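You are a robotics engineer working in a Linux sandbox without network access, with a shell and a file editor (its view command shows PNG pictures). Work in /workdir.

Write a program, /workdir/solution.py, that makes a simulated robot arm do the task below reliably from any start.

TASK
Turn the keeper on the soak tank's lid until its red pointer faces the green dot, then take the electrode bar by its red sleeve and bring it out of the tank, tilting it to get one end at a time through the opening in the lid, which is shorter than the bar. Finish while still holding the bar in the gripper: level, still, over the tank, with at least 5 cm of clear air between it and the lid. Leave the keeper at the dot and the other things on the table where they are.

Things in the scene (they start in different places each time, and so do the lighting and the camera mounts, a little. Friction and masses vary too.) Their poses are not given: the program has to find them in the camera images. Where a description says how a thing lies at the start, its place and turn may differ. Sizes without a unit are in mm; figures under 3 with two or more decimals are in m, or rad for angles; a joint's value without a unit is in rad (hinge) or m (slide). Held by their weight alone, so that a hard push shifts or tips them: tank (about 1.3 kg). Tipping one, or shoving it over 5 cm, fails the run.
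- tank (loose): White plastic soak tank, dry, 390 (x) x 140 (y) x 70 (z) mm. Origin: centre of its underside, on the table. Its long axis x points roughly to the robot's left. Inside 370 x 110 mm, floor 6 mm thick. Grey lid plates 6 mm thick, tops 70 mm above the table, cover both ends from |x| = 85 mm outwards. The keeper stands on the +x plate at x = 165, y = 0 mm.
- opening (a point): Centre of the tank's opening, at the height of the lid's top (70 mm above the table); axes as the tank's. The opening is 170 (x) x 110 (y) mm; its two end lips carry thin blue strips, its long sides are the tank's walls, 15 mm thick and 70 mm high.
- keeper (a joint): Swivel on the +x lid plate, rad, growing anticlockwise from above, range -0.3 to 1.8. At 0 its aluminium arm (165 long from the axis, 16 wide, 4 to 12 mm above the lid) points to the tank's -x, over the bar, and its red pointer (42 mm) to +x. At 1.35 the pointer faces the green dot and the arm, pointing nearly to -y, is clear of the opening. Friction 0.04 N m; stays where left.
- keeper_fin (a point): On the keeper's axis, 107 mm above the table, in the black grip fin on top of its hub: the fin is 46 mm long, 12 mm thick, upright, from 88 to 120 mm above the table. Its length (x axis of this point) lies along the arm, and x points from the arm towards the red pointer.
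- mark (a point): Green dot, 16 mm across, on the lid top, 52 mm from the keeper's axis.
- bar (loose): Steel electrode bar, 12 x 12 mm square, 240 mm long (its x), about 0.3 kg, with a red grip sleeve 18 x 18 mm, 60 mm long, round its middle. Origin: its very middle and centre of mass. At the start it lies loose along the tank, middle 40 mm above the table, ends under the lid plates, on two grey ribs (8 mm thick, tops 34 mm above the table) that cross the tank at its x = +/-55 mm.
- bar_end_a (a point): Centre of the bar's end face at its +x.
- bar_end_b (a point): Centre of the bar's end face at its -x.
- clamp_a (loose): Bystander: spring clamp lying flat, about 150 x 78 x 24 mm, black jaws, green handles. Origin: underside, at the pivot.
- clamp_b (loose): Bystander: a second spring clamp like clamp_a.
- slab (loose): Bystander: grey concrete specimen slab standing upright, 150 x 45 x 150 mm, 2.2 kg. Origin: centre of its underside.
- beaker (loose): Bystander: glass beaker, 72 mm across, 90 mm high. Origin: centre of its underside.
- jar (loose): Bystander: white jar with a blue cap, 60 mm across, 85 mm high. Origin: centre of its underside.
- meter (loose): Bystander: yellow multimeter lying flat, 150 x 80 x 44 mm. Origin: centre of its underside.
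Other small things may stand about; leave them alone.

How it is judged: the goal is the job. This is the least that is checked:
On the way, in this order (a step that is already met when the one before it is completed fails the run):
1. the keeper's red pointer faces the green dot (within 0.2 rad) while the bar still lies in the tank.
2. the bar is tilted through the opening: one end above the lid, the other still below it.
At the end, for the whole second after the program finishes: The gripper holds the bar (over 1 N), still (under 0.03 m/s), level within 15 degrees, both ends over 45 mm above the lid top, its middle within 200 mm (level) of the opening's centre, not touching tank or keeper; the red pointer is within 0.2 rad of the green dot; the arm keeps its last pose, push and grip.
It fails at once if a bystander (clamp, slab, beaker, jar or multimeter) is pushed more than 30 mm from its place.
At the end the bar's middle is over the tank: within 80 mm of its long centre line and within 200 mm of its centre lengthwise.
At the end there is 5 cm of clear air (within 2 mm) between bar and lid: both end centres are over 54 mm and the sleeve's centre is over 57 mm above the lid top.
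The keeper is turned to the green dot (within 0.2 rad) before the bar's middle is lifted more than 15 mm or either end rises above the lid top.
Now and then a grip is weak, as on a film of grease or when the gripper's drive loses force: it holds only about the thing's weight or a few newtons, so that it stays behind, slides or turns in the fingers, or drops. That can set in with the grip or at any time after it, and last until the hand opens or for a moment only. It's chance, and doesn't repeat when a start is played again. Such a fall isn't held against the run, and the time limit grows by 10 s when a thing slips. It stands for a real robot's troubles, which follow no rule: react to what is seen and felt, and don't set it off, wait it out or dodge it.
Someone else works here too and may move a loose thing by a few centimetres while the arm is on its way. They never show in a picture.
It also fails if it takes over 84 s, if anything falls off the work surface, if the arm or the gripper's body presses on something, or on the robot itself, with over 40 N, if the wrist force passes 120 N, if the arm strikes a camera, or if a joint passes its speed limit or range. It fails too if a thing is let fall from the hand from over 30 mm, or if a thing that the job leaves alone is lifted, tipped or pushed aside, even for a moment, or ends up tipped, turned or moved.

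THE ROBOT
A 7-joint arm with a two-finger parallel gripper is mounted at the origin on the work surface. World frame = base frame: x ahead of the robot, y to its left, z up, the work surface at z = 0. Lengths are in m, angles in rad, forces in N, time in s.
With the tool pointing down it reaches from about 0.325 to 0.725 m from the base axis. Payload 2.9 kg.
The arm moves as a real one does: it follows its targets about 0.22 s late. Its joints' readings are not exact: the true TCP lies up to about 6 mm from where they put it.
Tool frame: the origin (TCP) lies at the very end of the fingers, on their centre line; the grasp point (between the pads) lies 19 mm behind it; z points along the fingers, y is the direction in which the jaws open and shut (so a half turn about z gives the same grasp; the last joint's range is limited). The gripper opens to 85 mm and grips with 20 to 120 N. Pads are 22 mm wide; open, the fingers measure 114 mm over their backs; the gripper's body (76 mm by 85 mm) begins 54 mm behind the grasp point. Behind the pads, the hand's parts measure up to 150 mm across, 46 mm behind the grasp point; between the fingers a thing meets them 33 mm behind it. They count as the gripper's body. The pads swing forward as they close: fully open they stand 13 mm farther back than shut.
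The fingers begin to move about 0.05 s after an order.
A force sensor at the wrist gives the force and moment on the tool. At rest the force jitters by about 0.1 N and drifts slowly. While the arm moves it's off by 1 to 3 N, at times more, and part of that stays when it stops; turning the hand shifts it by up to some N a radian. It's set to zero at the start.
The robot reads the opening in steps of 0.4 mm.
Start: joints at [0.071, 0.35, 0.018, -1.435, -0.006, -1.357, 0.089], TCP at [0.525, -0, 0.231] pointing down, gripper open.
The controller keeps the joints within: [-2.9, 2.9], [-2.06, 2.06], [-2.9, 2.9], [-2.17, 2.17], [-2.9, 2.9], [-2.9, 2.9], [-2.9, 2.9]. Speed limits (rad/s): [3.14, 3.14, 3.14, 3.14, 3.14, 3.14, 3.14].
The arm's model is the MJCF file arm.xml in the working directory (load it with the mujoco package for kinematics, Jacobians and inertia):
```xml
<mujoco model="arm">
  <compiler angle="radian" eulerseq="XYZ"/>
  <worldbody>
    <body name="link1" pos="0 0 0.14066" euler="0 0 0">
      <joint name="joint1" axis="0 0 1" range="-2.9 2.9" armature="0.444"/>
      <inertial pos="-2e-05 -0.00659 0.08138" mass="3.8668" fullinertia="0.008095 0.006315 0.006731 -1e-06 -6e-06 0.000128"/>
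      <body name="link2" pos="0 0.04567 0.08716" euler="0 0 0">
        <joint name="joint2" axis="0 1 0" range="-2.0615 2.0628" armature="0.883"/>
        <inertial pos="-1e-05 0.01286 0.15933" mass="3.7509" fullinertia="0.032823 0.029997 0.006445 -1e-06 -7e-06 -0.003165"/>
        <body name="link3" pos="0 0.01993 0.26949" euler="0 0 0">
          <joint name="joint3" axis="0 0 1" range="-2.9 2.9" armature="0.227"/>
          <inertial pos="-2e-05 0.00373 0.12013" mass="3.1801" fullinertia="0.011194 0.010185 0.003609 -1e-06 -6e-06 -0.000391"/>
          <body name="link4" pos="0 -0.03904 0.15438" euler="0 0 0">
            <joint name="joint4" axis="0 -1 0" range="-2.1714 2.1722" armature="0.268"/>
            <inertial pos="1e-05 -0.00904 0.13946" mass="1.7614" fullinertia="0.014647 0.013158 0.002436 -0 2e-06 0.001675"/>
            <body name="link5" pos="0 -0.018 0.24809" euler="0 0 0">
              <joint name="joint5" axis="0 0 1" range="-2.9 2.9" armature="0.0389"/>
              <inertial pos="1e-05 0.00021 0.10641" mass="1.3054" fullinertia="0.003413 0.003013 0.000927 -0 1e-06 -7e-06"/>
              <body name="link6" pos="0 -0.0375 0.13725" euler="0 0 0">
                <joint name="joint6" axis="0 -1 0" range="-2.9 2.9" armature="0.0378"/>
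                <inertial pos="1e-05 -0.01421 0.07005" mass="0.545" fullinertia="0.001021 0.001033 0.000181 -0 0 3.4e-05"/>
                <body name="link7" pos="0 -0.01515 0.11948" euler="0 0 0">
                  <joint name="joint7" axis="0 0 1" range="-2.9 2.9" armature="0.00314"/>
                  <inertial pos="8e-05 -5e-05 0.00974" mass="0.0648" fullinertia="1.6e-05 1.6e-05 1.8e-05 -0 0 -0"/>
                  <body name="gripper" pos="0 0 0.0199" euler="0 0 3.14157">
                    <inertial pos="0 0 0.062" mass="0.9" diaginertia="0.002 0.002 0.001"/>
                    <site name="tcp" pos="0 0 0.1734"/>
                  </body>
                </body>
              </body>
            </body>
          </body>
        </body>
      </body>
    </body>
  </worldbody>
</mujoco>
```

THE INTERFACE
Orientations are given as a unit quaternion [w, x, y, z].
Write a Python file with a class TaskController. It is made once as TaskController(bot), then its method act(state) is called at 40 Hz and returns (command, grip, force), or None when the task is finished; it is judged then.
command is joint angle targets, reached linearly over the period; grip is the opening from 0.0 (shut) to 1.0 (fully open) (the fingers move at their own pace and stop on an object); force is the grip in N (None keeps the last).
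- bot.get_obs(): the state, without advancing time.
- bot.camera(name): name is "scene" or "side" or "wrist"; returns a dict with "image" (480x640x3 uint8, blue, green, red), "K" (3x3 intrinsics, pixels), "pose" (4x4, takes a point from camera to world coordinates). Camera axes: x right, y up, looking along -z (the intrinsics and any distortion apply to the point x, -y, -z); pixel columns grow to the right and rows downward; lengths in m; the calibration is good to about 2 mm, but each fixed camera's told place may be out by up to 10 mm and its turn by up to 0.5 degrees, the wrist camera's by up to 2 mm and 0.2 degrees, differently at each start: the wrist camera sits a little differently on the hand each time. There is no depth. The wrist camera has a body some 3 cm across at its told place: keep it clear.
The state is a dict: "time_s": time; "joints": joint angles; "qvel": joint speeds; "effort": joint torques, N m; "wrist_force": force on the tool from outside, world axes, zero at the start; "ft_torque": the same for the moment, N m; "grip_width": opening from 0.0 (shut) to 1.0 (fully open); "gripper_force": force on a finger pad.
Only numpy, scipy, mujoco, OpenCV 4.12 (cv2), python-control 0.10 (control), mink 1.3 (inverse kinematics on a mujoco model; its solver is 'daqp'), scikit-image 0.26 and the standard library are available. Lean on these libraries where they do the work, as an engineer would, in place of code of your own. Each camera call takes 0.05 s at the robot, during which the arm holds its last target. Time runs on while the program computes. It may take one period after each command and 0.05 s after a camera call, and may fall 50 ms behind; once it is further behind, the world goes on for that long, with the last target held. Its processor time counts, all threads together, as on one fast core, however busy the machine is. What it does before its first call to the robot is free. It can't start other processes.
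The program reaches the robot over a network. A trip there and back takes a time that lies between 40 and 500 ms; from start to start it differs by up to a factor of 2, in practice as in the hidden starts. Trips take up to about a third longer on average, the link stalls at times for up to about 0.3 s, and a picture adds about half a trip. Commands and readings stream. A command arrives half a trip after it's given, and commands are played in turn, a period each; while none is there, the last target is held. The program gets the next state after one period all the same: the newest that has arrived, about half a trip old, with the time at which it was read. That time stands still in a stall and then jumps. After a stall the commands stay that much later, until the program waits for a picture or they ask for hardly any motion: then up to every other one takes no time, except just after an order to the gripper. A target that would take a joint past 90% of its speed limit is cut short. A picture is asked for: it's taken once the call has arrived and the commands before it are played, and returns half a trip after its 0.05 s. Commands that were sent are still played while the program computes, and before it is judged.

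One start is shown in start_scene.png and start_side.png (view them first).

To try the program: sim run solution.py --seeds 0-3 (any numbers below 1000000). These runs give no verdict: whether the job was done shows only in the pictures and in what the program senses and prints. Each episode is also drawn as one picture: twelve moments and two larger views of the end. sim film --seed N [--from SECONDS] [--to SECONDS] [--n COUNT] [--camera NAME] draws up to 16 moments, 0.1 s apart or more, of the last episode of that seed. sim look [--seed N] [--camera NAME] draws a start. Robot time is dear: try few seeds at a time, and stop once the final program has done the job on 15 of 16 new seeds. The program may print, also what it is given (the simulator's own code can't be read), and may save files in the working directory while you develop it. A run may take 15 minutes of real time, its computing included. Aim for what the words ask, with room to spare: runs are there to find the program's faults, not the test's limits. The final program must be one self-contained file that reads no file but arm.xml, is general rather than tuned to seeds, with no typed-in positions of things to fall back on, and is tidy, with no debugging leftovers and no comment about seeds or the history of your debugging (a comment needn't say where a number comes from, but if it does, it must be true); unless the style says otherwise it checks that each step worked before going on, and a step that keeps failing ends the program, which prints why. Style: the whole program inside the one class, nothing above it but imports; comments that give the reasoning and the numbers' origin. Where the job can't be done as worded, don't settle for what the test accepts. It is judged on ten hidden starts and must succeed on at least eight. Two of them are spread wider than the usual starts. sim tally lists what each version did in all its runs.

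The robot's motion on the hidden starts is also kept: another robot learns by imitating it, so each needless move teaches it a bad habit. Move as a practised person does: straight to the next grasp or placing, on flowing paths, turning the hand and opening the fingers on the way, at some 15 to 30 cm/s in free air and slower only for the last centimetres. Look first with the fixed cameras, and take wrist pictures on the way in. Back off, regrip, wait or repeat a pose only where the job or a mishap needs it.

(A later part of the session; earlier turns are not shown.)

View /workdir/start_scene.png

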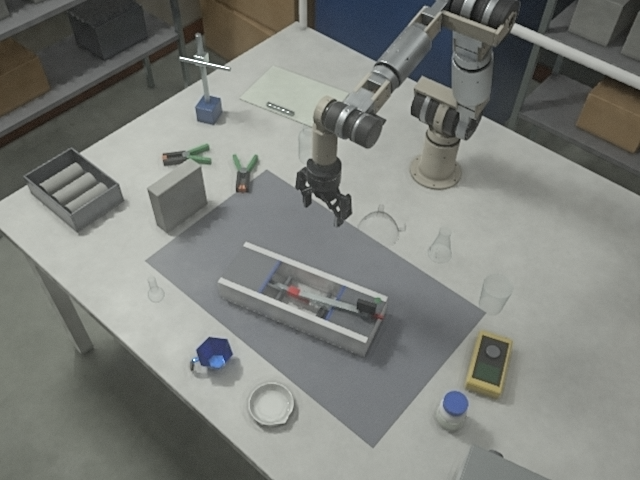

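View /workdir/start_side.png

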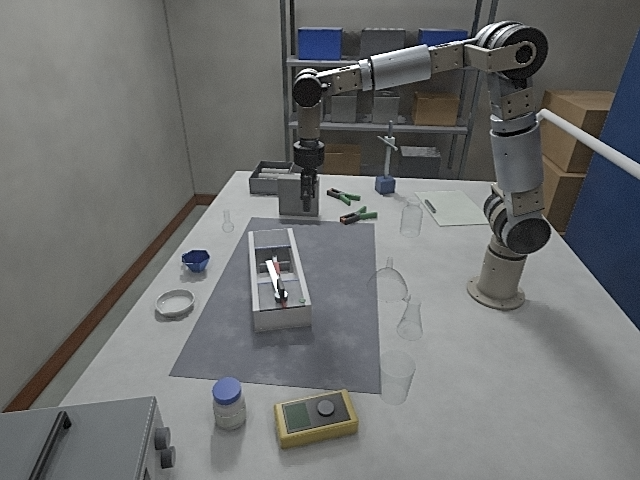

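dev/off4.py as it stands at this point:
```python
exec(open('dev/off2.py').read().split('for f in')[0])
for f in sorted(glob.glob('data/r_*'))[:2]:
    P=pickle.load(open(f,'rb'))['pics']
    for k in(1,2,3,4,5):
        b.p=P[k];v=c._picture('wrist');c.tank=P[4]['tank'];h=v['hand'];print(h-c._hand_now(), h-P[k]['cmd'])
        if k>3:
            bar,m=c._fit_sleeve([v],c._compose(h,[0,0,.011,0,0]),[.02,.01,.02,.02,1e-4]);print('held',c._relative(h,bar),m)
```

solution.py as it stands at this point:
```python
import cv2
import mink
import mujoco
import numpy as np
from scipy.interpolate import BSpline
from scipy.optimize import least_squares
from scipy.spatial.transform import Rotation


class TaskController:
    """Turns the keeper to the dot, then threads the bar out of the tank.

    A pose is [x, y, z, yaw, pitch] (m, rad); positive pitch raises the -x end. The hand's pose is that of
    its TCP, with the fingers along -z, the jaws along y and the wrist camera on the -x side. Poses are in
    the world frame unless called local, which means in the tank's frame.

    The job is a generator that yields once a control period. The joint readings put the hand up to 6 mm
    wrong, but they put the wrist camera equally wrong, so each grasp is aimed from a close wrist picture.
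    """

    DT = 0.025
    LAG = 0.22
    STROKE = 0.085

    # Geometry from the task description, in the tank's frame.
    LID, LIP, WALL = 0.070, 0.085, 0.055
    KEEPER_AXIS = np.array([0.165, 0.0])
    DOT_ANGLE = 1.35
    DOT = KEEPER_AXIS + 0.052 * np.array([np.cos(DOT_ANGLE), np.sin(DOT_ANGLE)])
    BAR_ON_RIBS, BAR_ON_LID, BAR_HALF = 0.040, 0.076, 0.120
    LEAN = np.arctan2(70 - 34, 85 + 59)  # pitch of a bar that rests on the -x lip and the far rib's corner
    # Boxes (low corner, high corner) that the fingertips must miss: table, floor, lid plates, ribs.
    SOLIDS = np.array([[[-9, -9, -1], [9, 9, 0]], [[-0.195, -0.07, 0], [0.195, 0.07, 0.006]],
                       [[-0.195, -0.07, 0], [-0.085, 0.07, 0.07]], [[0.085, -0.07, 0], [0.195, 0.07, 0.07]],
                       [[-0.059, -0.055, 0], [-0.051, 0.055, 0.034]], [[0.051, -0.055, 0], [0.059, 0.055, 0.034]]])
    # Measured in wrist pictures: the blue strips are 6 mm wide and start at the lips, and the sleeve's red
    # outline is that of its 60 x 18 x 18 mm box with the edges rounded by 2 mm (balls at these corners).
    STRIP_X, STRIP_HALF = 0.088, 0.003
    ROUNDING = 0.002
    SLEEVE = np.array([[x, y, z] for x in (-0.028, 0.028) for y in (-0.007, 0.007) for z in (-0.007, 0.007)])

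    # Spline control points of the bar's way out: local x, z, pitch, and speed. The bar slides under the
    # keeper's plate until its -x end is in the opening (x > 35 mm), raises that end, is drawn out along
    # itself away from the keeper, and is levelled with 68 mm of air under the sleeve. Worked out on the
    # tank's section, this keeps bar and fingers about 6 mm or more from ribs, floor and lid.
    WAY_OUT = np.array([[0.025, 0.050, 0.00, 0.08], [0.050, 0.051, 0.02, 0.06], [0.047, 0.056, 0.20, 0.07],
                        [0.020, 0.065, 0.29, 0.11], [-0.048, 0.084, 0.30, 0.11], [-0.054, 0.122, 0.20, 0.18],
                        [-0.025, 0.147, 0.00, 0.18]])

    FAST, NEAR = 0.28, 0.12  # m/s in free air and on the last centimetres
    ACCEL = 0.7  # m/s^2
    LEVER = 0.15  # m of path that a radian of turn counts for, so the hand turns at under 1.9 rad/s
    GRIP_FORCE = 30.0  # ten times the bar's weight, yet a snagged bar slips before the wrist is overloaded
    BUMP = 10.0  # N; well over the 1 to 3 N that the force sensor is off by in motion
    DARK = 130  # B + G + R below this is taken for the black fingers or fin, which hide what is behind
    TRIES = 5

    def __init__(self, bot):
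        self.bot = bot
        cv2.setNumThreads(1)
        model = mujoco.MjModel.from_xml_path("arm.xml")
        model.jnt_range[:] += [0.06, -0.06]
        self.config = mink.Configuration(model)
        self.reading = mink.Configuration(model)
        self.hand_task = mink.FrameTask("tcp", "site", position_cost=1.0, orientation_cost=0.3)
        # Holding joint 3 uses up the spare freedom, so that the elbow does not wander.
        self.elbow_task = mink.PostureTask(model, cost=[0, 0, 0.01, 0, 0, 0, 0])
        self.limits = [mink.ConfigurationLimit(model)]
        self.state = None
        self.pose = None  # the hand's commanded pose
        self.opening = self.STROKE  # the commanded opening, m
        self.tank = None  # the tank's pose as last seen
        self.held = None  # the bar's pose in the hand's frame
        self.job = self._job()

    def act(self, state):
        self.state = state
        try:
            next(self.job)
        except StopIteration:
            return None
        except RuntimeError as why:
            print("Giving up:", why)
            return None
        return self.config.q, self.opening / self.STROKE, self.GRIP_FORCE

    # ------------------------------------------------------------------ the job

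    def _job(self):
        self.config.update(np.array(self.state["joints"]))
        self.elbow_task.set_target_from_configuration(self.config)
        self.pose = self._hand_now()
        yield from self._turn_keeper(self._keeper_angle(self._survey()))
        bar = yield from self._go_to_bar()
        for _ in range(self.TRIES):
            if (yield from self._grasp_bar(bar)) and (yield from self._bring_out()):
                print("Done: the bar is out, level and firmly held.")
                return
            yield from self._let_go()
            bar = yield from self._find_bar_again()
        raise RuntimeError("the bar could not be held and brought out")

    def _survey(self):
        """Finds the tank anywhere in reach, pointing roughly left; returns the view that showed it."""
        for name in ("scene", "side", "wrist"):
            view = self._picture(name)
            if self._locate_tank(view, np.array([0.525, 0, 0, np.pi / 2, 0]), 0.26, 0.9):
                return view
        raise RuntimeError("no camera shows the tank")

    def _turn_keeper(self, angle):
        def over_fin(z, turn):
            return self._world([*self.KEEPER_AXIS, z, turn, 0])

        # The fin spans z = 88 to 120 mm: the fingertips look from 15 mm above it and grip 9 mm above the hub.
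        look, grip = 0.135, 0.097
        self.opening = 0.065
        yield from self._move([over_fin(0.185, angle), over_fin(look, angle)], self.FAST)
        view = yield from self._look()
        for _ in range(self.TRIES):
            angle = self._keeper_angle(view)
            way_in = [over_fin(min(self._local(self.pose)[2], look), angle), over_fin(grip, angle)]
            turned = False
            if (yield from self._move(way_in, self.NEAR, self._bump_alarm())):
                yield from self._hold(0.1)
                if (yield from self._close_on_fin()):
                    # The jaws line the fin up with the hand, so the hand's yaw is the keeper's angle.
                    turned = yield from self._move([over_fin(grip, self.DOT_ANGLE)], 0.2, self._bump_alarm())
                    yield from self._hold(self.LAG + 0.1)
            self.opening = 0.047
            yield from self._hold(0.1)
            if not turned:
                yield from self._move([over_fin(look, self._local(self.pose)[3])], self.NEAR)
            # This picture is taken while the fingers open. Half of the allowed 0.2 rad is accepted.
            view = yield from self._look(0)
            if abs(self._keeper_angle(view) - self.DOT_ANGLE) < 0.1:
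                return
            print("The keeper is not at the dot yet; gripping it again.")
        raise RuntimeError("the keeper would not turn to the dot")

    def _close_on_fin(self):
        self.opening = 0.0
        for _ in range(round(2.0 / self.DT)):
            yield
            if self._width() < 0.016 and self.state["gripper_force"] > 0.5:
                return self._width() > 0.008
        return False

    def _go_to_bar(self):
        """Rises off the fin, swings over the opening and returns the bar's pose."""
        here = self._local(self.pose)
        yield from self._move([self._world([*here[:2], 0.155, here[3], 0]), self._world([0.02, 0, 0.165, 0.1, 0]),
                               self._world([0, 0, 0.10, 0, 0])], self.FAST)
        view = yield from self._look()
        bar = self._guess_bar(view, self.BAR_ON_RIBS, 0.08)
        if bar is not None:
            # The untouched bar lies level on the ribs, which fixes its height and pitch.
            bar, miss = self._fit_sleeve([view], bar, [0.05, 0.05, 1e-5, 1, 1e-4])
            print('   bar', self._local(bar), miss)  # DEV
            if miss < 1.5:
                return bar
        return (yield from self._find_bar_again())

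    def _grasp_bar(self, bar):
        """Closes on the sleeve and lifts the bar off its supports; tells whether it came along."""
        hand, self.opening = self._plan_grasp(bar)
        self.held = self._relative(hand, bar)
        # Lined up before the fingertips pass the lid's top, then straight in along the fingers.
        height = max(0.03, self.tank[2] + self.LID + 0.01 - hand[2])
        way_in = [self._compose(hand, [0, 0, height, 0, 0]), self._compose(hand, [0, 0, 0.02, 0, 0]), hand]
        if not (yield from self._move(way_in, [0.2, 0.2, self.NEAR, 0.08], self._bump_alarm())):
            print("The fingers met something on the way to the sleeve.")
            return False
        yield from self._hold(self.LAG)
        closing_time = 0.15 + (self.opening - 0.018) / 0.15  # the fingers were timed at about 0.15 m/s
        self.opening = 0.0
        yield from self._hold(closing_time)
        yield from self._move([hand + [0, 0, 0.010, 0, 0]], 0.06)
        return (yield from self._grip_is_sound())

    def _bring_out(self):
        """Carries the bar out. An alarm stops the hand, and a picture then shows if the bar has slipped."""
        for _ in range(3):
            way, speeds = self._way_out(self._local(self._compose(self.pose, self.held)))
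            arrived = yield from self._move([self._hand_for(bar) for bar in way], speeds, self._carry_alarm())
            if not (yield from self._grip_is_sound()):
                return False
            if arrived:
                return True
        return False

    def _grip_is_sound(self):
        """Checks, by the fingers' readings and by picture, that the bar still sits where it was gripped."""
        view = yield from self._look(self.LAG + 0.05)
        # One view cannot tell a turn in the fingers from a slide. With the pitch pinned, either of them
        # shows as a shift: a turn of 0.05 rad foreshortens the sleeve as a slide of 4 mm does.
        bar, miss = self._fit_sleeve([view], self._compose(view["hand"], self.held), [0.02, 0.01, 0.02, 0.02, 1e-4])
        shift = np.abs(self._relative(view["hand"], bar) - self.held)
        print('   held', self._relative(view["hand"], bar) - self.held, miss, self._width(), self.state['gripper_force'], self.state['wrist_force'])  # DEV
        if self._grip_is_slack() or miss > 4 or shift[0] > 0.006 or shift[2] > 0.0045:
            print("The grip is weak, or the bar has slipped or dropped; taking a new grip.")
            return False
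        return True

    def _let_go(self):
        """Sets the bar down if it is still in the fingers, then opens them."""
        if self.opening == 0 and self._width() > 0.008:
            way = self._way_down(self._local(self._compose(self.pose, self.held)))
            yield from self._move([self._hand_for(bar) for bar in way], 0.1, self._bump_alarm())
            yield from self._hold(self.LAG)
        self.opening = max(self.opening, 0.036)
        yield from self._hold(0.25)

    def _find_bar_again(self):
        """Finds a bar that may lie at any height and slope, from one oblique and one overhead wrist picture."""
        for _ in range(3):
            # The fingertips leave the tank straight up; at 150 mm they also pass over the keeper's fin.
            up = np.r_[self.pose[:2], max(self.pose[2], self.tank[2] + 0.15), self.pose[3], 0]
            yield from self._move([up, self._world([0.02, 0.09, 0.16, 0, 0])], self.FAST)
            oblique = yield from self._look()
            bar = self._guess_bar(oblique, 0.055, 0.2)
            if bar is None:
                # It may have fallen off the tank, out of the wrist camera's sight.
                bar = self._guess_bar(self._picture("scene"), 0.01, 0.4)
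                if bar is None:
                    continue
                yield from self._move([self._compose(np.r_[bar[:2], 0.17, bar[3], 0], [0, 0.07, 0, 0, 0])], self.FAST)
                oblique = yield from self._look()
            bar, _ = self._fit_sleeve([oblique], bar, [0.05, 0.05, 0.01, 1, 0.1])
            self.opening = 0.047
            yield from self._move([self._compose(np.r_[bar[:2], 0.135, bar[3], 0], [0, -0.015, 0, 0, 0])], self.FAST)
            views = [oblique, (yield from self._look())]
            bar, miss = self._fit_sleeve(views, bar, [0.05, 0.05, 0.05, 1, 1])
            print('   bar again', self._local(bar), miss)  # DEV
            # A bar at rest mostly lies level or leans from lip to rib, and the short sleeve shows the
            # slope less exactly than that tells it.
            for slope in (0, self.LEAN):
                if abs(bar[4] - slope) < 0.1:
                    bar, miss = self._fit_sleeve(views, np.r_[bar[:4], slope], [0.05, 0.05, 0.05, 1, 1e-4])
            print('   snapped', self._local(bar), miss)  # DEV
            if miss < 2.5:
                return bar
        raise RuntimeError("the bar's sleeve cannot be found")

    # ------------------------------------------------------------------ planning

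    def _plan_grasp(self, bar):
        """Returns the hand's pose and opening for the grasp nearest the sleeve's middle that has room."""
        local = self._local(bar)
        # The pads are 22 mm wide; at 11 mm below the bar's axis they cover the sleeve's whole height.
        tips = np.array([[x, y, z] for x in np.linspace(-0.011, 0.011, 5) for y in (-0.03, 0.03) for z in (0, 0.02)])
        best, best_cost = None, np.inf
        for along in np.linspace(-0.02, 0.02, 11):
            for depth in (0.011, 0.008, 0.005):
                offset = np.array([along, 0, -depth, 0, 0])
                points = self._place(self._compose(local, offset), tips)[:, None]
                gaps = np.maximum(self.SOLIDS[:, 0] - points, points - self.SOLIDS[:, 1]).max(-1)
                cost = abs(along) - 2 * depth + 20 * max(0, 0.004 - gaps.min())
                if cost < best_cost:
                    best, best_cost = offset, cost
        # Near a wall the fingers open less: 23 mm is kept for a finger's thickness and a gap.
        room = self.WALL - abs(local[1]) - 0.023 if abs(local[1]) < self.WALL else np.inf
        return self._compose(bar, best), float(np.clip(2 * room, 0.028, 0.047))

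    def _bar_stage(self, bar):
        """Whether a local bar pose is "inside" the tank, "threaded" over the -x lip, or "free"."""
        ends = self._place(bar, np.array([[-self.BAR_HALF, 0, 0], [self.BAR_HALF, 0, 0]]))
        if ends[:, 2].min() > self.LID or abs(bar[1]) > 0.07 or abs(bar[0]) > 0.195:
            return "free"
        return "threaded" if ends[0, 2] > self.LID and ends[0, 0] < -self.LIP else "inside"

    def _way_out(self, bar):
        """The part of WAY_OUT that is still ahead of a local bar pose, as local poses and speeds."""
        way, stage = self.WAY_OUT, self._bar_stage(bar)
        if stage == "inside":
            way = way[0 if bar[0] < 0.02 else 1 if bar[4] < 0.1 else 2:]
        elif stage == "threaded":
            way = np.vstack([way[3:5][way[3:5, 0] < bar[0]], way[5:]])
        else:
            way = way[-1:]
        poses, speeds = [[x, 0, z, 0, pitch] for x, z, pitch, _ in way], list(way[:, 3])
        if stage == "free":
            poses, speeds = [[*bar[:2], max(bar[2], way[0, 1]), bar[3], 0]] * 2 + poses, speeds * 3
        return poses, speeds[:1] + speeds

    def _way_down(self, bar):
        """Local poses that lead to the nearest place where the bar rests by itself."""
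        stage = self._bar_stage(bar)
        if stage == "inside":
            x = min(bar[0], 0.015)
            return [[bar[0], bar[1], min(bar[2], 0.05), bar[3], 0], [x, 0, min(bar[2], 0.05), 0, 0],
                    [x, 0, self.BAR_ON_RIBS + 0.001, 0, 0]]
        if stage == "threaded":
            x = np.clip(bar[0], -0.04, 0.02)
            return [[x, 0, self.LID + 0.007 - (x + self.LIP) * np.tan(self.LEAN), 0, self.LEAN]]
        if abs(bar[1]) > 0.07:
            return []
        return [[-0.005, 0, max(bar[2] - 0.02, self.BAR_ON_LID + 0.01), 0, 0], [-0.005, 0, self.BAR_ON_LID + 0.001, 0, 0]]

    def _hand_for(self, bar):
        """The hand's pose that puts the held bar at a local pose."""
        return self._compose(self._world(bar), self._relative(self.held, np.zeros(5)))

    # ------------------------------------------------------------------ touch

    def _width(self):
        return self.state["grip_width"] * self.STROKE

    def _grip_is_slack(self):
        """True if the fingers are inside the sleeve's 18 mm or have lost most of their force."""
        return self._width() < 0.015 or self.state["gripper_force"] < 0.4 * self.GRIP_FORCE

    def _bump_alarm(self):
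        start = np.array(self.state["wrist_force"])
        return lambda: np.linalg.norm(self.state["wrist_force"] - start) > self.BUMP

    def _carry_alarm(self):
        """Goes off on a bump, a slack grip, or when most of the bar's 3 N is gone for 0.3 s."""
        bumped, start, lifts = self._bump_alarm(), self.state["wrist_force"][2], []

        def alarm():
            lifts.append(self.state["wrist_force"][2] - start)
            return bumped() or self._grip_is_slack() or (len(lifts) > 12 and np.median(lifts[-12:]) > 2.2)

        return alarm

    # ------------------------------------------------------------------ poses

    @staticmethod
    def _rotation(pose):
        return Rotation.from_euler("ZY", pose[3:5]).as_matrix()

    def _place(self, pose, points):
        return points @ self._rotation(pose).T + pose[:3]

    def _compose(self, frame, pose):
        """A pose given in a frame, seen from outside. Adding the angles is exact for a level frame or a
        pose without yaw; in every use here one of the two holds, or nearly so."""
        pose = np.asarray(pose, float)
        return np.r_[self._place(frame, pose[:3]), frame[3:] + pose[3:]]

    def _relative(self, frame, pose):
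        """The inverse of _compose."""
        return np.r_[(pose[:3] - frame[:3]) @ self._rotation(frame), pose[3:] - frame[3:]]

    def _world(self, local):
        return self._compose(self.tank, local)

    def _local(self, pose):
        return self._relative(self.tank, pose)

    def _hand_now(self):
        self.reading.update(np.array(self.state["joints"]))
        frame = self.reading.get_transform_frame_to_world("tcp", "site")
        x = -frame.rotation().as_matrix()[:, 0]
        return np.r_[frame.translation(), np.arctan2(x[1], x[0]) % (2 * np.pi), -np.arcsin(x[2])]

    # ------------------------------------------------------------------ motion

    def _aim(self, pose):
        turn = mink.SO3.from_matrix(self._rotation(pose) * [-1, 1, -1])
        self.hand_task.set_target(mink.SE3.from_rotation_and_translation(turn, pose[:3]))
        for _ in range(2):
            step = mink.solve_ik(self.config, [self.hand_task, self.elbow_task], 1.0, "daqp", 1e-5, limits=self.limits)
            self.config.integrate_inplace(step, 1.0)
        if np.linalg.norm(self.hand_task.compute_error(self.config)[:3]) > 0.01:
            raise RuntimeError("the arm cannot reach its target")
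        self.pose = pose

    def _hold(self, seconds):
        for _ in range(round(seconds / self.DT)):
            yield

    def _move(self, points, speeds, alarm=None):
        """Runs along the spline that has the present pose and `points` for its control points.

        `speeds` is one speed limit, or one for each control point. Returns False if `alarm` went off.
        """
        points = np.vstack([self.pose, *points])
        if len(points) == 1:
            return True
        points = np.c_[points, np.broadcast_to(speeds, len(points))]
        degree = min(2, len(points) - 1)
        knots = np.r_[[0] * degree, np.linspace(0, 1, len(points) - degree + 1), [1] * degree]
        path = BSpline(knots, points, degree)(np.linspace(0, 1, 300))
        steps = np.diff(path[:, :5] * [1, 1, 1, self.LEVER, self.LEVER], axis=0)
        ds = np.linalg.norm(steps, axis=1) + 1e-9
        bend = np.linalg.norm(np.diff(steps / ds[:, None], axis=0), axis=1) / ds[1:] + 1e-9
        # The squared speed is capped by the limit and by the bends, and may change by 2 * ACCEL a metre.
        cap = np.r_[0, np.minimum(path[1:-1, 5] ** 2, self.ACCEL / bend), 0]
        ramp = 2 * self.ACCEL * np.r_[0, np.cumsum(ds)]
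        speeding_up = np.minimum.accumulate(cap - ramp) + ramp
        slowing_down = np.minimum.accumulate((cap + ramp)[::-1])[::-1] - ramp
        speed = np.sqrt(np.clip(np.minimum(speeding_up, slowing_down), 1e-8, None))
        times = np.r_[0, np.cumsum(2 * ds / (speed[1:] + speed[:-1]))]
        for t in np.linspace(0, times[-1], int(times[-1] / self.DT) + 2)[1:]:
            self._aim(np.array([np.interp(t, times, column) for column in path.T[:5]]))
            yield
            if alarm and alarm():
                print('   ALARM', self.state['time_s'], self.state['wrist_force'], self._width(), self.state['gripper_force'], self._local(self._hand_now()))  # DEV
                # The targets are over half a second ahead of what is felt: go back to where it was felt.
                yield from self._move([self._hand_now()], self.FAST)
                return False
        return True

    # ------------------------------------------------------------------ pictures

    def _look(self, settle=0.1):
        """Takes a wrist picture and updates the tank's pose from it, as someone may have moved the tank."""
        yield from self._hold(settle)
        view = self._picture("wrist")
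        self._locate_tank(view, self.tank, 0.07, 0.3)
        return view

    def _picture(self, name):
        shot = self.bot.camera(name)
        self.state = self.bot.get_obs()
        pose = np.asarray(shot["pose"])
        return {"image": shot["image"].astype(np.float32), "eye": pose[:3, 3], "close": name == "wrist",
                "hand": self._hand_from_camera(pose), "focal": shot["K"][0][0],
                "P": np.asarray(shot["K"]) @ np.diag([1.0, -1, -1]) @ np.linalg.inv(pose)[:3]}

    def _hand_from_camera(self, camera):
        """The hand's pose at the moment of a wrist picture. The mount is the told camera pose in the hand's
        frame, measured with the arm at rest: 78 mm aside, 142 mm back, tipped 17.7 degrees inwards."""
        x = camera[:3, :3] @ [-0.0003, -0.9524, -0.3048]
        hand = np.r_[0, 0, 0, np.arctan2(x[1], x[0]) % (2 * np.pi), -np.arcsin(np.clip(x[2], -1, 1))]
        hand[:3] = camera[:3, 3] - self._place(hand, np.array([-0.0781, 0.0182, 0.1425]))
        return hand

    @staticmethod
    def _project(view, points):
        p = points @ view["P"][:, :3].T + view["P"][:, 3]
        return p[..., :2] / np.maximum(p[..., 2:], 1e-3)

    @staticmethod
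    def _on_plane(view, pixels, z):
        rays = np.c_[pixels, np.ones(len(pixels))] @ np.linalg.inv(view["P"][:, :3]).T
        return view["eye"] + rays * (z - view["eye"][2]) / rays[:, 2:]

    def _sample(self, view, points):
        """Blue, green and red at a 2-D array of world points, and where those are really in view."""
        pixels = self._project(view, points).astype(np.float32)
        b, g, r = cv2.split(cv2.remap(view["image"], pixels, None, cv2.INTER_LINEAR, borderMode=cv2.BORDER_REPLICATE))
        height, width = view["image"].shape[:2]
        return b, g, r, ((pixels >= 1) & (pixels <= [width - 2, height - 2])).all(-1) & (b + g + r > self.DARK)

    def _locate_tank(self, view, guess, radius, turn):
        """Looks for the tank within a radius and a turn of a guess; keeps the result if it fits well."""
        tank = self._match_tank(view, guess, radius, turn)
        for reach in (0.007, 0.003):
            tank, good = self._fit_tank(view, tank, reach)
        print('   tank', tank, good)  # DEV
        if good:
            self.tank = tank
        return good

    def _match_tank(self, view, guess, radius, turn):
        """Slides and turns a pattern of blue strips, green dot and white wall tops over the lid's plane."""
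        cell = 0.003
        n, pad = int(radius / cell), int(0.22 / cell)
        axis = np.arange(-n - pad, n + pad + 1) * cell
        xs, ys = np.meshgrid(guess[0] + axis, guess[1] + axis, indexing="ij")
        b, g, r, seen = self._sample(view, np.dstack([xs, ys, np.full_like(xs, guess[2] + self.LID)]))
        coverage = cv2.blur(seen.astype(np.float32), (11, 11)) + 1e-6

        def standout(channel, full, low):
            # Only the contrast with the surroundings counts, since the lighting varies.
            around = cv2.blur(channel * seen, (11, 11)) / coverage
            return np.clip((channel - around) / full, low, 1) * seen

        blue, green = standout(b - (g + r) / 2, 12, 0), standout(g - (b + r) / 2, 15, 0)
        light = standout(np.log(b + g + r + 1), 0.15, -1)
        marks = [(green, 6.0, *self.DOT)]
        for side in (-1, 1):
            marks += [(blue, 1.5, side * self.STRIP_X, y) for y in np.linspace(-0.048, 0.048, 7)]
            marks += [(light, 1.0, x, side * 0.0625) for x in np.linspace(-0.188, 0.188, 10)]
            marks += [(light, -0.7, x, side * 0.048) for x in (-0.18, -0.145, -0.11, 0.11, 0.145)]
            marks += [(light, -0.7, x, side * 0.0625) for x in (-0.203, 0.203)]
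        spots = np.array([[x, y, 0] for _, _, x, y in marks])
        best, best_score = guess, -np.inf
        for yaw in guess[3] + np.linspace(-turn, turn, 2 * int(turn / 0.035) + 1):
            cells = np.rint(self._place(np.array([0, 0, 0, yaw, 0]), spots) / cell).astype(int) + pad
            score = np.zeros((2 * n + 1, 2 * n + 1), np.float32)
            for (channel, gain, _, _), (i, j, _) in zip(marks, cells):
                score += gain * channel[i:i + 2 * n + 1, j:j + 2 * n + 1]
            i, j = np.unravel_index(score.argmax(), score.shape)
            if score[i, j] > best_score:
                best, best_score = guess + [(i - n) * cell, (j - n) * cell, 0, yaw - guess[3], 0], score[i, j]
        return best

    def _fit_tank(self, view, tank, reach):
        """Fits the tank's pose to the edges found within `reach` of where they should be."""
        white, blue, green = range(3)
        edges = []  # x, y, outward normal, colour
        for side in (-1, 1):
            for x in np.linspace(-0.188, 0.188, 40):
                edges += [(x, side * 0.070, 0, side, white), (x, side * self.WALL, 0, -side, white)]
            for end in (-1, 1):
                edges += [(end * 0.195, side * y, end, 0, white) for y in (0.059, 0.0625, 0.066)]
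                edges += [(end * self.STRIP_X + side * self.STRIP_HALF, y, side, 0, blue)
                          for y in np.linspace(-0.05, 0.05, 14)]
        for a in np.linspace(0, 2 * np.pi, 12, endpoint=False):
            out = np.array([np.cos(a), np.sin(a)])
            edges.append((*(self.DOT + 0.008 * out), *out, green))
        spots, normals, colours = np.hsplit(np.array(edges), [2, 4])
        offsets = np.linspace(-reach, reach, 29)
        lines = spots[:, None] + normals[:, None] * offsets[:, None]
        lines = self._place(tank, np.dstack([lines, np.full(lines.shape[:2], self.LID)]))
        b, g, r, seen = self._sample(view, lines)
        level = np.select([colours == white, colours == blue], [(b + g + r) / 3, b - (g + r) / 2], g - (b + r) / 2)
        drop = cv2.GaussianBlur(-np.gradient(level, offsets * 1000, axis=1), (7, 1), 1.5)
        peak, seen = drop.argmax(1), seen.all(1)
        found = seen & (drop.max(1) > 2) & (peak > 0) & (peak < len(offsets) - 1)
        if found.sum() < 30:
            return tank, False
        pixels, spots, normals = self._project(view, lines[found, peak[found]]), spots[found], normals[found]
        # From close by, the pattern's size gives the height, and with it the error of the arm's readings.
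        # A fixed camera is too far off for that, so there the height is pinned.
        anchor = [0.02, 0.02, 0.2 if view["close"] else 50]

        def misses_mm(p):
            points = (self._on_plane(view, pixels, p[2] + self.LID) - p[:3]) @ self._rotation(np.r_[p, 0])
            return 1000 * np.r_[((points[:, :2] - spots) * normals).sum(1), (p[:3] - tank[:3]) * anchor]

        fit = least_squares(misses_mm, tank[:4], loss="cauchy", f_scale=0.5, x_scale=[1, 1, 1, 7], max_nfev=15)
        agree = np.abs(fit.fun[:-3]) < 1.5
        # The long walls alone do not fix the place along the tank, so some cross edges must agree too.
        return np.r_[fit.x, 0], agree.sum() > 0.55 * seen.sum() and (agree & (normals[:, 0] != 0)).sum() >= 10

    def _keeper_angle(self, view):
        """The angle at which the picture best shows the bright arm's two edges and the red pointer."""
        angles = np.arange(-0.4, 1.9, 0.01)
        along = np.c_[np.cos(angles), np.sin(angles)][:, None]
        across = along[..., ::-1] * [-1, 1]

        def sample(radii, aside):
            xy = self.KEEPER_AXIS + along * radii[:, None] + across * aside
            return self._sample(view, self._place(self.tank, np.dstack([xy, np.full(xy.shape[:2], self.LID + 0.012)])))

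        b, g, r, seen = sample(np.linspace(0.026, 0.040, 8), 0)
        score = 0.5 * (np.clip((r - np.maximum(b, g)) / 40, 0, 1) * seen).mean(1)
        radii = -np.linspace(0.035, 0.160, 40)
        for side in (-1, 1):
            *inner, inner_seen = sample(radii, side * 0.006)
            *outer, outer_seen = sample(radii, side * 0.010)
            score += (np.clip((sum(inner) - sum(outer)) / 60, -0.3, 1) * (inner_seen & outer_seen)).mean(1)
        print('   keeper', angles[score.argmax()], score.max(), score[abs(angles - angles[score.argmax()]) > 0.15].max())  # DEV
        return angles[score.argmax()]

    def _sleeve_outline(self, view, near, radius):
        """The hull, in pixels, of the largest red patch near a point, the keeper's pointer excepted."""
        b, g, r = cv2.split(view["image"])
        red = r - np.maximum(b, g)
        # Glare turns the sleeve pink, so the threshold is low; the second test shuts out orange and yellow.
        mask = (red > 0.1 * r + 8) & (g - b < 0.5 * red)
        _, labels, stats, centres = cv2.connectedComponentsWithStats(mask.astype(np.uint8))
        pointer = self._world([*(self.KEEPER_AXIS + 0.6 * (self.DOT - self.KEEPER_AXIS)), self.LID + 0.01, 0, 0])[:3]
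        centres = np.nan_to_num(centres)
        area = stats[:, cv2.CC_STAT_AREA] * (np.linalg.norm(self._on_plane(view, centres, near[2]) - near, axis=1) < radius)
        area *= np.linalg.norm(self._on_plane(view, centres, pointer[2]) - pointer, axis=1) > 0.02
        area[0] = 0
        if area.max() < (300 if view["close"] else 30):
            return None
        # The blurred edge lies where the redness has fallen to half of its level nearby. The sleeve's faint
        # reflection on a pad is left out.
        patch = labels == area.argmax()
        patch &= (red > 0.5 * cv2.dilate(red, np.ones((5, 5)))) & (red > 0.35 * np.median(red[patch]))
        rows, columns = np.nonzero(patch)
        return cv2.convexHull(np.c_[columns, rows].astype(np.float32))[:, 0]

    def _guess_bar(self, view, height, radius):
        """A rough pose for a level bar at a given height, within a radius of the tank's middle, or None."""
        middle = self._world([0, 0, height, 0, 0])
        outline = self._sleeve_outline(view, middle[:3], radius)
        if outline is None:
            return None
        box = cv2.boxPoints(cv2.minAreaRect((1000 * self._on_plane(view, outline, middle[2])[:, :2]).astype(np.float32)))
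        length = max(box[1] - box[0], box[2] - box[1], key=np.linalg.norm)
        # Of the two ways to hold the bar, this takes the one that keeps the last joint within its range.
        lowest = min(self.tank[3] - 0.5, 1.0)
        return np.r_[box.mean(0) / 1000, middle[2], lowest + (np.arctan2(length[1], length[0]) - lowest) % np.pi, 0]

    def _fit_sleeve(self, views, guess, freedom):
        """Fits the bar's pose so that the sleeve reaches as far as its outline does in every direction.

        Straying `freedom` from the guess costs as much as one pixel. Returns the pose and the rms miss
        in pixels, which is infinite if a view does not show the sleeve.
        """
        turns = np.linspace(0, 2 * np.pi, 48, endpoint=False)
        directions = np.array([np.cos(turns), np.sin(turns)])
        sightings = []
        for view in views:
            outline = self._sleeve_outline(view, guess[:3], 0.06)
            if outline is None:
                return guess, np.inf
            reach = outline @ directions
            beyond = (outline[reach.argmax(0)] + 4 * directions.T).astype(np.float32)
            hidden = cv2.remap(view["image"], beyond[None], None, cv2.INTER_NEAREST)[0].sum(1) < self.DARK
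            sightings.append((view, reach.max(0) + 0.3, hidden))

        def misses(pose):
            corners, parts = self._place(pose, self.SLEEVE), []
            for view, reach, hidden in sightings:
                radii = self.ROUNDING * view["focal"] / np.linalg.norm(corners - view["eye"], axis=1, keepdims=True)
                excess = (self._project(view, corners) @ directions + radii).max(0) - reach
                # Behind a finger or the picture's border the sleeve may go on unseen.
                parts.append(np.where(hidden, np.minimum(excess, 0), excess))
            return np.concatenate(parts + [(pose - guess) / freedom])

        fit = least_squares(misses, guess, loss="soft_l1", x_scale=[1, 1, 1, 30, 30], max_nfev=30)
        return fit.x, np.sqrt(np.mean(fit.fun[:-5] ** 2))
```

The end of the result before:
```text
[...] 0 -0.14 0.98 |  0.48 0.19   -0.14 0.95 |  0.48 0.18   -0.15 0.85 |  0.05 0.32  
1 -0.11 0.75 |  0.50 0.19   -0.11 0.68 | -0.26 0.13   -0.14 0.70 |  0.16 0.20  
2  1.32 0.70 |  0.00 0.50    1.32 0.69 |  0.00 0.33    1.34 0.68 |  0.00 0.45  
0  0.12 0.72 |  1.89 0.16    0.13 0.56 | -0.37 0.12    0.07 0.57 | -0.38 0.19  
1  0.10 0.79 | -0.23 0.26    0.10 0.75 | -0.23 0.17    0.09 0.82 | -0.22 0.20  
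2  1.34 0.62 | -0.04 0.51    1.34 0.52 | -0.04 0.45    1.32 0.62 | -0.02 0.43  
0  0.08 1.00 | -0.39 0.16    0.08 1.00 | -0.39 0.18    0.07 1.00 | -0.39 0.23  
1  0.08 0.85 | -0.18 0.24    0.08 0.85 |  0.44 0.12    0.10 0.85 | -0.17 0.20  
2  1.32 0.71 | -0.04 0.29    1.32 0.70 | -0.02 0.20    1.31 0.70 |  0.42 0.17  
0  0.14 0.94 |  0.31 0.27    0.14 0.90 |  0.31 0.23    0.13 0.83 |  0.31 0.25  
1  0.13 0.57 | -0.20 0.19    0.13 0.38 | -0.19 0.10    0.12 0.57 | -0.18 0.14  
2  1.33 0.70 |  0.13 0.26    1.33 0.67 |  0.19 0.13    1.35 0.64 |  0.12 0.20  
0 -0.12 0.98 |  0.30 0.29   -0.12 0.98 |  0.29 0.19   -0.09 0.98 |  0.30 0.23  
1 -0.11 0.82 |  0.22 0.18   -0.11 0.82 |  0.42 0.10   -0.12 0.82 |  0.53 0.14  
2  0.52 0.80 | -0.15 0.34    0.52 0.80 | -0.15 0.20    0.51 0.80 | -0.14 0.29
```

```bash
cd /workdir; python - <<'E'
s=open('solution.py').read()
def rep(a,b):
    global s
    assert s.count(a)==1,a
    s=s.replace(a,b)
rep("""        radii = -np.linspace(0.035, 0.160, 40)
""","""        # The samples crowd towards the hub: farther out, the steel bar could pass for the arm.
        radii = -np.geomspace(0.025, 0.150, 40)
""")
rep("""            score += (np.clip((sum(inner) - sum(outer)) / 60, -0.3, 1) * (inner_seen & outer_seen)).mean(1)
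""","""            seen = inner_seen & outer_seen
            score += (np.clip((sum(inner) - sum(outer)) / 60, 0, 1) * seen).sum(1) / np.maximum(seen.sum(1), 25)
""")
rep("""        self.state = state
        try:""","""        self.state = state
        if state["gripper_force"] < 0.5:
            self.joints_before_grip = state["joints"]
        try:""")
rep("""        self.state = None
""","""        self.state = None
        self.joints_before_grip = None  # the last joint readings with nothing between the pads
""")
rep("""        self.held = None  # the bar's pose in the hand's frame
""","""        self.held = None  # the bar's pose in the hand's frame
        self.sleeve_ends = None  # where the sleeve's ends showed when the bar was first lifted
""")
rep("""    def _hand_now(self):
        self.reading.update(np.array(self.state["joints"]))""","""    def _hand_at(self, joints):
        self.reading.update(np.array(joints))""")
s=s.replace("self._hand_now()",'self._hand_at(self.state["joints"])')
rep("""        self.held = self._relative(hand, bar)
""","")
rep("""        return (yield from self._grip_is_sound())

    def _bring""","""        view = yield from self._look(self.LAG + 0.05)
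        # Joint friction leaves the hand a few mm off its target, so the grip is taken from the readings.
        # The jaws have centred the bar and squared it.
        self.held = self._relative(self._hand_at(self.joints_before_grip), bar) * [1, 0, 1, 0, 1]
        self.sleeve_ends = self._sleeve_ends(view)
        return self._grip_is_sound(np.abs(self.sleeve_ends - [-0.031, 0.030]).max() < 0.005)

    def _bring""")
rep("""            if not (yield from self._grip_is_sound()):
                return False
""","""            view = yield from self._look(self.LAG + 0.05)
            if not self._grip_is_sound(np.abs(self._sleeve_ends(view) - self.sleeve_ends).max() < 0.003):
                return False
""")
a=s.index("    def _grip_is_sound"); b=s.index("    def _let_go")
s=s[:a]+'''    def _grip_is_sound(self, in_place):
        if self._width() < 0.008:
            print("The bar is not in the hand.")
        elif self._grip_is_slack() or not in_place:
            print("The grip is weak or the bar has slipped; setting it down for a new grip.")
        else:
            return True
        return False

'''+s[b:]
rep("""    def _sleeve_outline(""",'''    def _sleeve_ends(self, view):
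        """Where the red begins and ends along the top of the held sleeve, as x in the bar's frame.

        The camera looks at the sleeve aslant, so a slide along or down the fingers and a turn between
        them all move at least one end: 3 mm is a slide of about as much, or a turn of 0.1 rad.
        """
        xs, ys = np.meshgrid(np.arange(-0.05, 0.05, 0.00025), np.linspace(-0.004, 0, 5))
        top = self._place(self._compose(view["hand"], self.held), np.dstack([xs, ys, np.full_like(xs, 0.009)]))
        b, g, r, _ = self._sample(view, top)
        red = xs[0, ((r - np.maximum(b, g)) / (r + 20)).mean(0) > 0.13]
        print('   ends', red[[0, -1]] if len(red) else None, self.held, self._width(), self.state['gripper_force'], self.state['wrist_force'])  # DEV
        return red[[0, -1]] if len(red) else np.array([1.0, 1.0])

    def _sleeve_outline(''')
rep("""                    turned = yield from self._move([over_fin(grip, self.DOT_ANGLE)], 0.2, self._bump_alarm())""",
"""                    # Hand and tank are coupled here, and 10 N between them was seen in a normal turn.
                    turned = yield from self._move([over_fin(grip, self.DOT_ANGLE)], 0.2, self._bump_alarm(25))""")
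rep("""    def _bump_alarm(self):""","""    def _bump_alarm(self, limit=BUMP):""")
rep("- start) > self.BUMP","- start) > limit")
open('solution.py','w').write(s)
E
cat > dev/off7.py <<'E'
exec(open('dev/off2.py').read().split('for f in')[0])
for f in sorted(glob.glob('data/r_*')):
    L=pickle.load(open(f,'rb'));P=L['pics'];print(f)
    for k in range(len(P)):
        b.p=P[k];v=c._picture(P[k]['name']);c.tank=P[min(k+1,len(P)-1)]['tank']
        if k<3: c._keeper_angle(v)
        elif 0.015<c._width()<0.02: c.held=np.array([0,0,.011,0,0]);c._sleeve_ends(v)
E
python dev/off7.py
```

```text
data/r_1799216597421.pkl
   keeper 0.03000000000000036 2.4394104 0.83665097
   keeper 0.05000000000000038 2.0415173 0.56086695
   keeper 1.3300000000000014 1.9614266 0.61437094
   ends [-0.035   0.0263] [0.    0.    0.011 0.    0.   ] 0.017215983606557378 32.543957233428955 [-1.7225  0.2804  5.7397]
   ends [-0.035   0.0263] [0.    0.    0.011 0.    0.   ] 0.017215983606557378 31.475865840911865 [-1.2868 -0.1928 -3.3708]
data/r_1799216597489.pkl
   keeper -0.04999999999999971 2.2316337 0.7635693
   keeper -0.05999999999999972 1.9666064 0.54201823
   keeper 1.3200000000000016 2.0 0.5245595
   ends [-0.0335  0.026 ] [0.    0.    0.011 0.    0.   ] 0.017215983606557378 34.74480092525482 [-0.3267 -0.4747  4.7699]
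   ends [-0.0355  0.025 ] [0.    0.    0.011 0.    0.   ] 0.017215983606557378 30.84069550037384 [-0.2214 -0.4489 -3.2709]
data/r_1799217096137.pkl
   keeper 0.14000000000000046 2.319284 0.7601766
   keeper 0.16000000000000048 2.048471 0.5164276
   keeper 1.3200000000000016 1.8865249 0.43066898
   ends [-0.0335  0.0435] [0.    0.    0.011 0.    0.   ] 0.017215983606557378 33.98026943206787 [ 0.1939  1.6424 -2.9678]
   ends [-0.0332  0.0435] [0.    0.    0.011 0.    0.   ] 0.017215983606557378 33.97664666175842 [ 0.3546  1.044  -2.7223]
data/r_1799217096161.pkl
   keeper -0.1399999999999998 2.4864898 0.7025584
   keeper -0.11999999999999977 1.963353 0.5243285
   keeper 1.3200000000000016 2.0358443 0.80854106
   ends [-0.0332  0.0288] [0.    0.    0.011 0.    0.   ] 0.017215983606557378 33.716824650764465 [ 1.0259 -0.3704 -2.7996]
   ends [-0.0332  0.043 ] [0.    0.    0.011 0.    0.   ] 0.017215983606557378 33.70263755321503 [ 1.0959 -0.1987 -2.5029]
data/r_1799217096275.pkl
   keeper 0.11000000000000043 2.2664979 0.6975165
   keeper 0.10000000000000042 2.0361755 0.6446799
   keeper 1.3400000000000016 1.6715137 0.68775755
   ends [-0.0335  0.0275] [0.    0.    0.011 0.    0.   ] 0.017215983606557378 33.0740886926651 [-0.2536 -0.6969 -4.2612]
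   ends [-0.0332  0.0278] [0.    0.    0.011 0.    0.   ] 0.017215983606557378 33.07550489902496 [-0.1282 -0.4494 -4.2816]
data/r_1799217096914.pkl
   keeper 0.0700000000000004 2.409618 0.7973009
   keeper 0.0800000000000004 2.0416489 0.5325702
   keeper 1.3200000000000016 2.0506835 0.5147825
   ends [-0.0332  0.029 ] [0.    0.    0.011 0.    0.   ] 0.017215983606557378 33.57093393802643 [ 0.3333 -1.1991 -3.4957]
   ends [-0.033   0.0293] [0.    0.    0.011 0.    0.   ] 0.017215983606557378 33.56183409690857 [ 0.2576 -1.3934 -3.4365]
data/r_1799217147597.pkl
   keeper 0.14000000000000046 2.4173884 0.83995575
   keeper 0.12000000000000044 1.4600043 0.5083136
   keeper 1.3300000000000014 1.9222012 0.47563186
   ends [-0.033  0.028] [0.    0.    0.011 0.    0.   ] 0.017215983606557378 32.29846715927124 [-0.2511 -1.056  -2.5394]
   ends [-0.033  0.028] [0.    0.    0.011 0.    0.   ] 0.017215983606557378 32.29547560214996 [-0.7571 -1.0644 -2.6969]
data/r_1799217148610.pkl
   keeper -0.09999999999999976 2.2399368 0.5765596
   keeper -0.11999999999999977 2.025 0.47829995
   keeper 0.5200000000000008 2.0 0.59421474
   ends [-0.0335  0.0278] [0.    0.    0.011 0.    0.   ] 0.017215983606557378 33.39447498321533 [ 0.0395  2.5806 -2.4793]
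   ends [-0.0342  0.026 ] [0.    0.    0.011 0.    0.   ] 0.017215983606557378 30.507420301437378 [-0.4383  1.8845 -2.4787]
   ends [-0.0325  0.0288] [0.    0.    0.011 0.    0.   ] 0.017215983606557378 33.25726568698883 [-0.0704  2.016  -2.4598]
   ends [-0.0322  0.0288] [0.    0.    0.011 0.    0.   ] 0.017215983606557378 33.26480805873871 [-0.1034  2.5818 -2.152 ]
```

```bash
cd /workdir; python - <<'E'
s=open('solution.py').read()
def rep(a,b):
    global s
    assert s.count(a)==1,a
    s=s.replace(a,b)
a=s.index("        red = xs[0, ((r"); b=s.index("    def _sleeve_outline")
s=s[:a]+'''        red = ((r - np.maximum(b, g)) / (r + 20)).mean(0) > 0.13
        # The longest red stretch is the sleeve; shorter ones are its reflections.
        runs = np.flatnonzero(np.diff(np.r_[0, red, 0])).reshape(-1, 2)
        if len(runs) == 0:
            return np.full(2, np.nan)
        print('   ends', xs[0, runs[np.diff(runs).argmax()] - [0, 1]], self.held, self._width(), self.state['gripper_force'], self.state['wrist_force'])  # DEV
        return xs[0, runs[np.diff(runs).argmax()] - [0, 1]]

'''+s[b:]
rep("[-0.031, 0.030]).max() < 0.005)","self.SLEEVE_ENDS).max() < 0.004)")
rep("    ROUNDING = 0.002\n","    ROUNDING = 0.002\n")
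rep("\n    # Spline control points","    SLEEVE_ENDS = np.array([-0.033, 0.028])  # what _sleeve_ends read for a well-seated bar in trials\n\n    # Spline control points")
open('solution.py','w').write(s)
E
python dev/off7.py | grep ends | cut -c1-30 | paste - - ; cat > dev/inj.py <<'E'
    def inject(s,r):
        if s.tank is None: return r
        p=s._local(s.pose); shut=s.opening==0
        if not hasattr(s,'left'):
            if shut and eval(COND): s.left=DUR; print('INJECT',s.state['time_s'],p)
        elif s.left>0:
            s.left-=1
            if not shut: s.left=0
            else: return r[0],WID/85,r[2]
        return r
E
mk(){ (cat solution.py dev/tail.py dev/inj.py; echo "COND='$2';DUR=$3;WID=$4") > dev/inj_$1.py; }
declare -f mk > dev/mk.sh
mk A 'p[0]<.1 and p[2]<.035' 999 21; mk B 'p[0]<.1 and p[4]>.12' 16 22; mk C 'p[0]<.0 and p[4]>.25' 16 22; mk D 'p[0]<-.045 and p[2]>.085' 16 22
for x in A:9 B:10 C:11 D:12; do sim run dev/inj_${x%:*}.py --seeds ${x#*:} | grep -v -e 'tank \[.*True' -e '   keeper' ; done
```

```text
   ends [-0.035   0.0263] [0. 	   ends [-0.035   0.0263] [0. 
   ends [-0.0335  0.026 ] [0. 	   ends [-0.0355  0.025 ] [0. 
   ends [-0.0335  0.0278] [0. 	   ends [-0.0332  0.028 ] [0. 
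   ends [-0.0332  0.0288] [0. 	   ends [-0.0332  0.029 ] [0. 
   ends [-0.0335  0.0275] [0. 	   ends [-0.0332  0.0278] [0. 
   ends [-0.0332  0.029 ] [0. 	   ends [-0.033   0.0293] [0. 
   ends [-0.033  0.028] [0.   	   ends [-0.033  0.028] [0.   
   ends [-0.0335  0.0278] [0. 	   ends [-0.0342  0.026 ] [0. 
   ends [-0.0325  0.0288] [0. 	   ends [-0.0322  0.0288] [0. 
seed 9: ran (25.16 s, 0.05 s of it while the program computed)
  peaks (forces smoothed over 0.04 s; joint_speed as a share of its limit): {'wrist_N': 5.65, 'joint_speed': 0.59}
  printed:
    data/r_1799217375678.pkl
    [0.58] pic scene
    [3.05] pic wrist
    [7.29] pic wrist
    [9.72] pic wrist
       bar [0.0051 0.0082 0.04   0.0594 0.    ] 0.7867445112695657
    INJECT 10.7333 [0.0051 0.0082 0.029  0.0594 0.    ]
    [12.42] pic wrist
       ends [-0.0342  0.024 ] [-0.0006  0.      0.0108 -0.     -0.0001] 0.021080796252927404 0.0 [-1.0408 -0.4888 -0.126 ]
    The grip is weak or the bar has slipped; setting it down for a new grip.
    [15.30] pic wrist
    [16.98] pic wrist
       tank [ 0.5142 -0.064  -0.0022  1.787   0.    ] False
       bar again [ 0.0047  0.0033  0.0395  0.0568 -0.019 ] 0.6827425043906146
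       snapped [ 0.0048  0.0033  0.0396  0.0536 -0.    ] 0.6876123259512825
    [19.86] pic wrist
       ends [-0.0322  0.0295] [ 0.0001  0.      0.0106 -0.     -0.0002] 0.017215983606557378 33.70137333869934 [-0.8028 -0.3157 -3.5772]
    [23.57] pic wrist
       ends [-0.0322  0.0295] [ 0.0001  0.      0.0106 -0.     -0.0002] 0.017215983606557378 33.70468318462372 [-0.8669 -1.0821 -3.3017]
    Done: the bar is out, level and firmly held.
seed 9 drawn, picture: /workdir/pics/film_15_9.png
1 run
seed 10: ran (37.17 s)
  peaks (forces smoothed over 0.04 s; joint_speed as a share of its limit): {'wrist_N': 49.34, 'joint_speed': 0.6}
  printed:
    data/r_1799217456059.pkl
    [0.57] pic scene
    [3.23] pic wrist
    [7.64] pic wrist
    [10.23] pic wrist
       bar [ 0.0016 -0.0078  0.04    0.0555  0.    ] 1.1246392572678958
    [12.91] pic wrist
       ends [-0.0327  0.0283] [-0.0006  0.      0.0106 -0.      0.0002] 0.017215983606557378 32.200114130973816 [ 1.0881  0.1846 -2.8389]
    INJECT 13.8833 [ 0.0473 -0.      0.0435  0.      0.128 ]
       ALARM 14.6167 [ 0.9206  1.1554 -2.2191] 0.018621370023419206 0.0 [ 0.0436  0.0003  0.0436 -0.0063  0.0735]
    [16.38] pic wrist
       ends [-0.0352  0.0215] [-0.0006  0.      0.0106 -0.      0.0002] 0.01616194379391101 35.12060523033142 [-6.6465 -6.2407 29.6551]
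    The grip is weak or the bar has slipped; setting it down for a new grip.
    [19.46] pic wrist
    [21.21] pic wrist
       bar again [ 0.0204  0.0028  0.0389  0.0158 -0.0862] 0.8085507612459003
       snapped [ 0.0204  0.0029  0.0398  0.0038 -0.    ] 0.8380810507873161
    [24.09] pic wrist
       ends [-0.033  0.027] [-0.0002  0.      0.0106 -0.      0.0002] 0.01791867681498829 5.968718156218529 [ 0.3439  0.2771 -0.5564]
    The grip is weak or the bar has slipped; setting it down for a new grip.
    [27.02] pic wrist
    [28.94] pic wrist
       bar again [ 0.018  -0.0034  0.0387  0.0262 -0.1054] 1.0479819751398205
       snapped [ 0.018  -0.0034  0.0387  0.0262 -0.1054] 1.0479819751398205
    [31.89] pic wrist
       ends [-0.0297  0.0285] [-0.0002  0.      0.0106 -0.      0.0001] 0.017215983606557378 31.76375985145569 [ 0.9525  0.2993 -3.1482]
    [35.59] pic wrist
       ends [-0.0302  0.0298] [-0.0002  0.      0.0106 -0.      0.0001] 0.017215983606557378 31.144509315490723 [ 0.9274 -0.2567 -2.9071]
    Done: the bar is out, level and firmly held.
seed 10 drawn, picture: /workdir/pics/film_16_10.png
1 run
seed 11: ran (42.43 s, 0.18 s of it while the program computed)
  peaks (forces smoothed over 0.04 s; joint_speed as a share of its limit): {'wrist_N': 47.11, 'joint_speed': 0.97}
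  printed:
    data/r_1799217549545.pkl
    [0.41] pic scene
    [2.84] pic wrist
    [6.59] pic wrist
    [8.82] pic wrist
       bar [-0.0048  0.0085  0.04   -0.0463  0.    ] 0.7077461434581805
    [11.24] pic wrist
       ends [-0.0327  0.0293] [-0.0002  0.      0.0106 -0.      0.0011] 0.017215983606557378 33.82472097873688 [-0.5143  0.2519 -3.7061]
    INJECT 12.8917 [-0.0012 -0.      0.0599  0.      0.289 ]
       ALARM 13.4083 [-0.9609  0.5411 -0.961 ] 0.020729449648711946 0.0 [ 0.0145 -0.0008  0.0539  0.0051  0.2762]
    [14.92] pic wrist
    The bar is not in the hand.
    [16.93] pic wrist
    [18.40] pic wrist
       bar again [0.0254 0.0113 0.0459 0.0433 0.2255] 1.231786669251947
       snapped [0.0253 0.0114 0.0465 0.0425 0.245 ] 1.2130957634774888
    [21.11] pic wrist
       ends [-0.0345  0.0268] [0.0017 0.     0.0101 0.     0.0001] 0.017567330210772832 17.56272554397583 [-1.4221  0.48   -1.3938]
       ALARM 22.2917 [-2.4607  1.0818 -0.2623] 0.011243091334894616 9.517931823183972 [-0.0195 -0.0019  0.0651  0.0056  0.2935]
    [23.75] pic wrist
    The bar is not in the hand.
    [25.73] pic wrist
    [27.21] pic wrist
       bar again [ 0.0252 -0.0026  0.0452  0.106   0.2226] 1.3087723285218507
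       snapped [ 0.0251 -0.0025  0.0458  0.1024  0.245 ] 1.2814129520598174
    [29.93] pic wrist
       ends [-0.0342  0.0283] [-0.      0.      0.0104  0.      0.0002] 0.017215983606557378 34.43138837814331 [-0.4146  0.8807 -3.4613]
       ALARM 30.8583 [-1.5658  2.2299 -0.1958] 0.017215983606557378 20.148527920246124 [ 0.0013 -0.0019  0.06    0.0169  0.2839]
    [32.31] pic wrist
    The bar is not in the hand.
    [34.25] pic wrist
    [35.81] pic wrist
       bar again [ 0.0257 -0.0033  0.0455  0.0491  0.2298] 1.268694883572826
       snapped [ 0.0256 -0.0032  0.0458  0.0461  0.245 ] 1.2534515020399717
    [38.57] pic wrist
       ends [-0.0347  0.0278] [ 0.0034  0.      0.0114  0.     -0.0002] 0.017215983606557378 34.918094873428345 [-0.6342  0.8462 -3.543 ]
    [40.91] pic wrist
       ends [-0.0342  0.028 ] [ 0.0034  0.      0.0114  0.     -0.0002] 0.017215983606557378 34.9045604467392 [-0.7632  0.4247 -3.0349]
    Done: the bar is out, level and firmly held.
seed 11 drawn, picture: /workdir/pics/film_17_11.png
1 run
seed 12: ran (27.68 s)
  peaks (forces smoothed over 0.04 s; joint_speed as a share of its limit): {'wrist_N': 6.51, 'joint_speed': 0.52}
  printed:
    data/r_1799217845279.pkl
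    [0.53] pic scene
    [3.34] pic wrist
    [7.51] pic wrist
    [10.06] pic wrist
       bar [-0.0018 -0.0058  0.04   -0.0338  0.    ] 0.4706127195970889
    [12.80] pic wrist
       ends [-0.033   0.0288] [-0.0001  0.      0.0104  0.      0.0006] 0.017215983606557378 32.74942874908447 [-0.094   0.6195 -2.2466]
    INJECT 14.925 [-0.0519 -0.      0.0873  0.      0.2636]
    [16.71] pic wrist
    The bar is not in the hand.
    [18.68] pic wrist
    [20.51] pic wrist
       bar again [ 0.0248 -0.0014  0.0482  0.0125  0.2545] 1.1018727795629693
       snapped [ 0.0248 -0.0015  0.048   0.0142  0.245 ] 1.1114969215064385
    [23.50] pic wrist
       ends [-0.0327  0.0293] [0.0014 0.     0.0109 0.     0.0005] 0.017215983606557378 34.26061391830444 [ 0.0164  0.3053 -2.5982]
    [26.12] pic wrist
       ends [-0.0322  0.029 ] [0.0014 0.     0.0109 0.     0.0005] 0.017215983606557378 34.26133096218109 [ 0.3537  0.4528 -2.2604]
    Done: the bar is out, level and firmly held.
seed 12 drawn, picture: /workdir/pics/film_18_12.png
1 run
```

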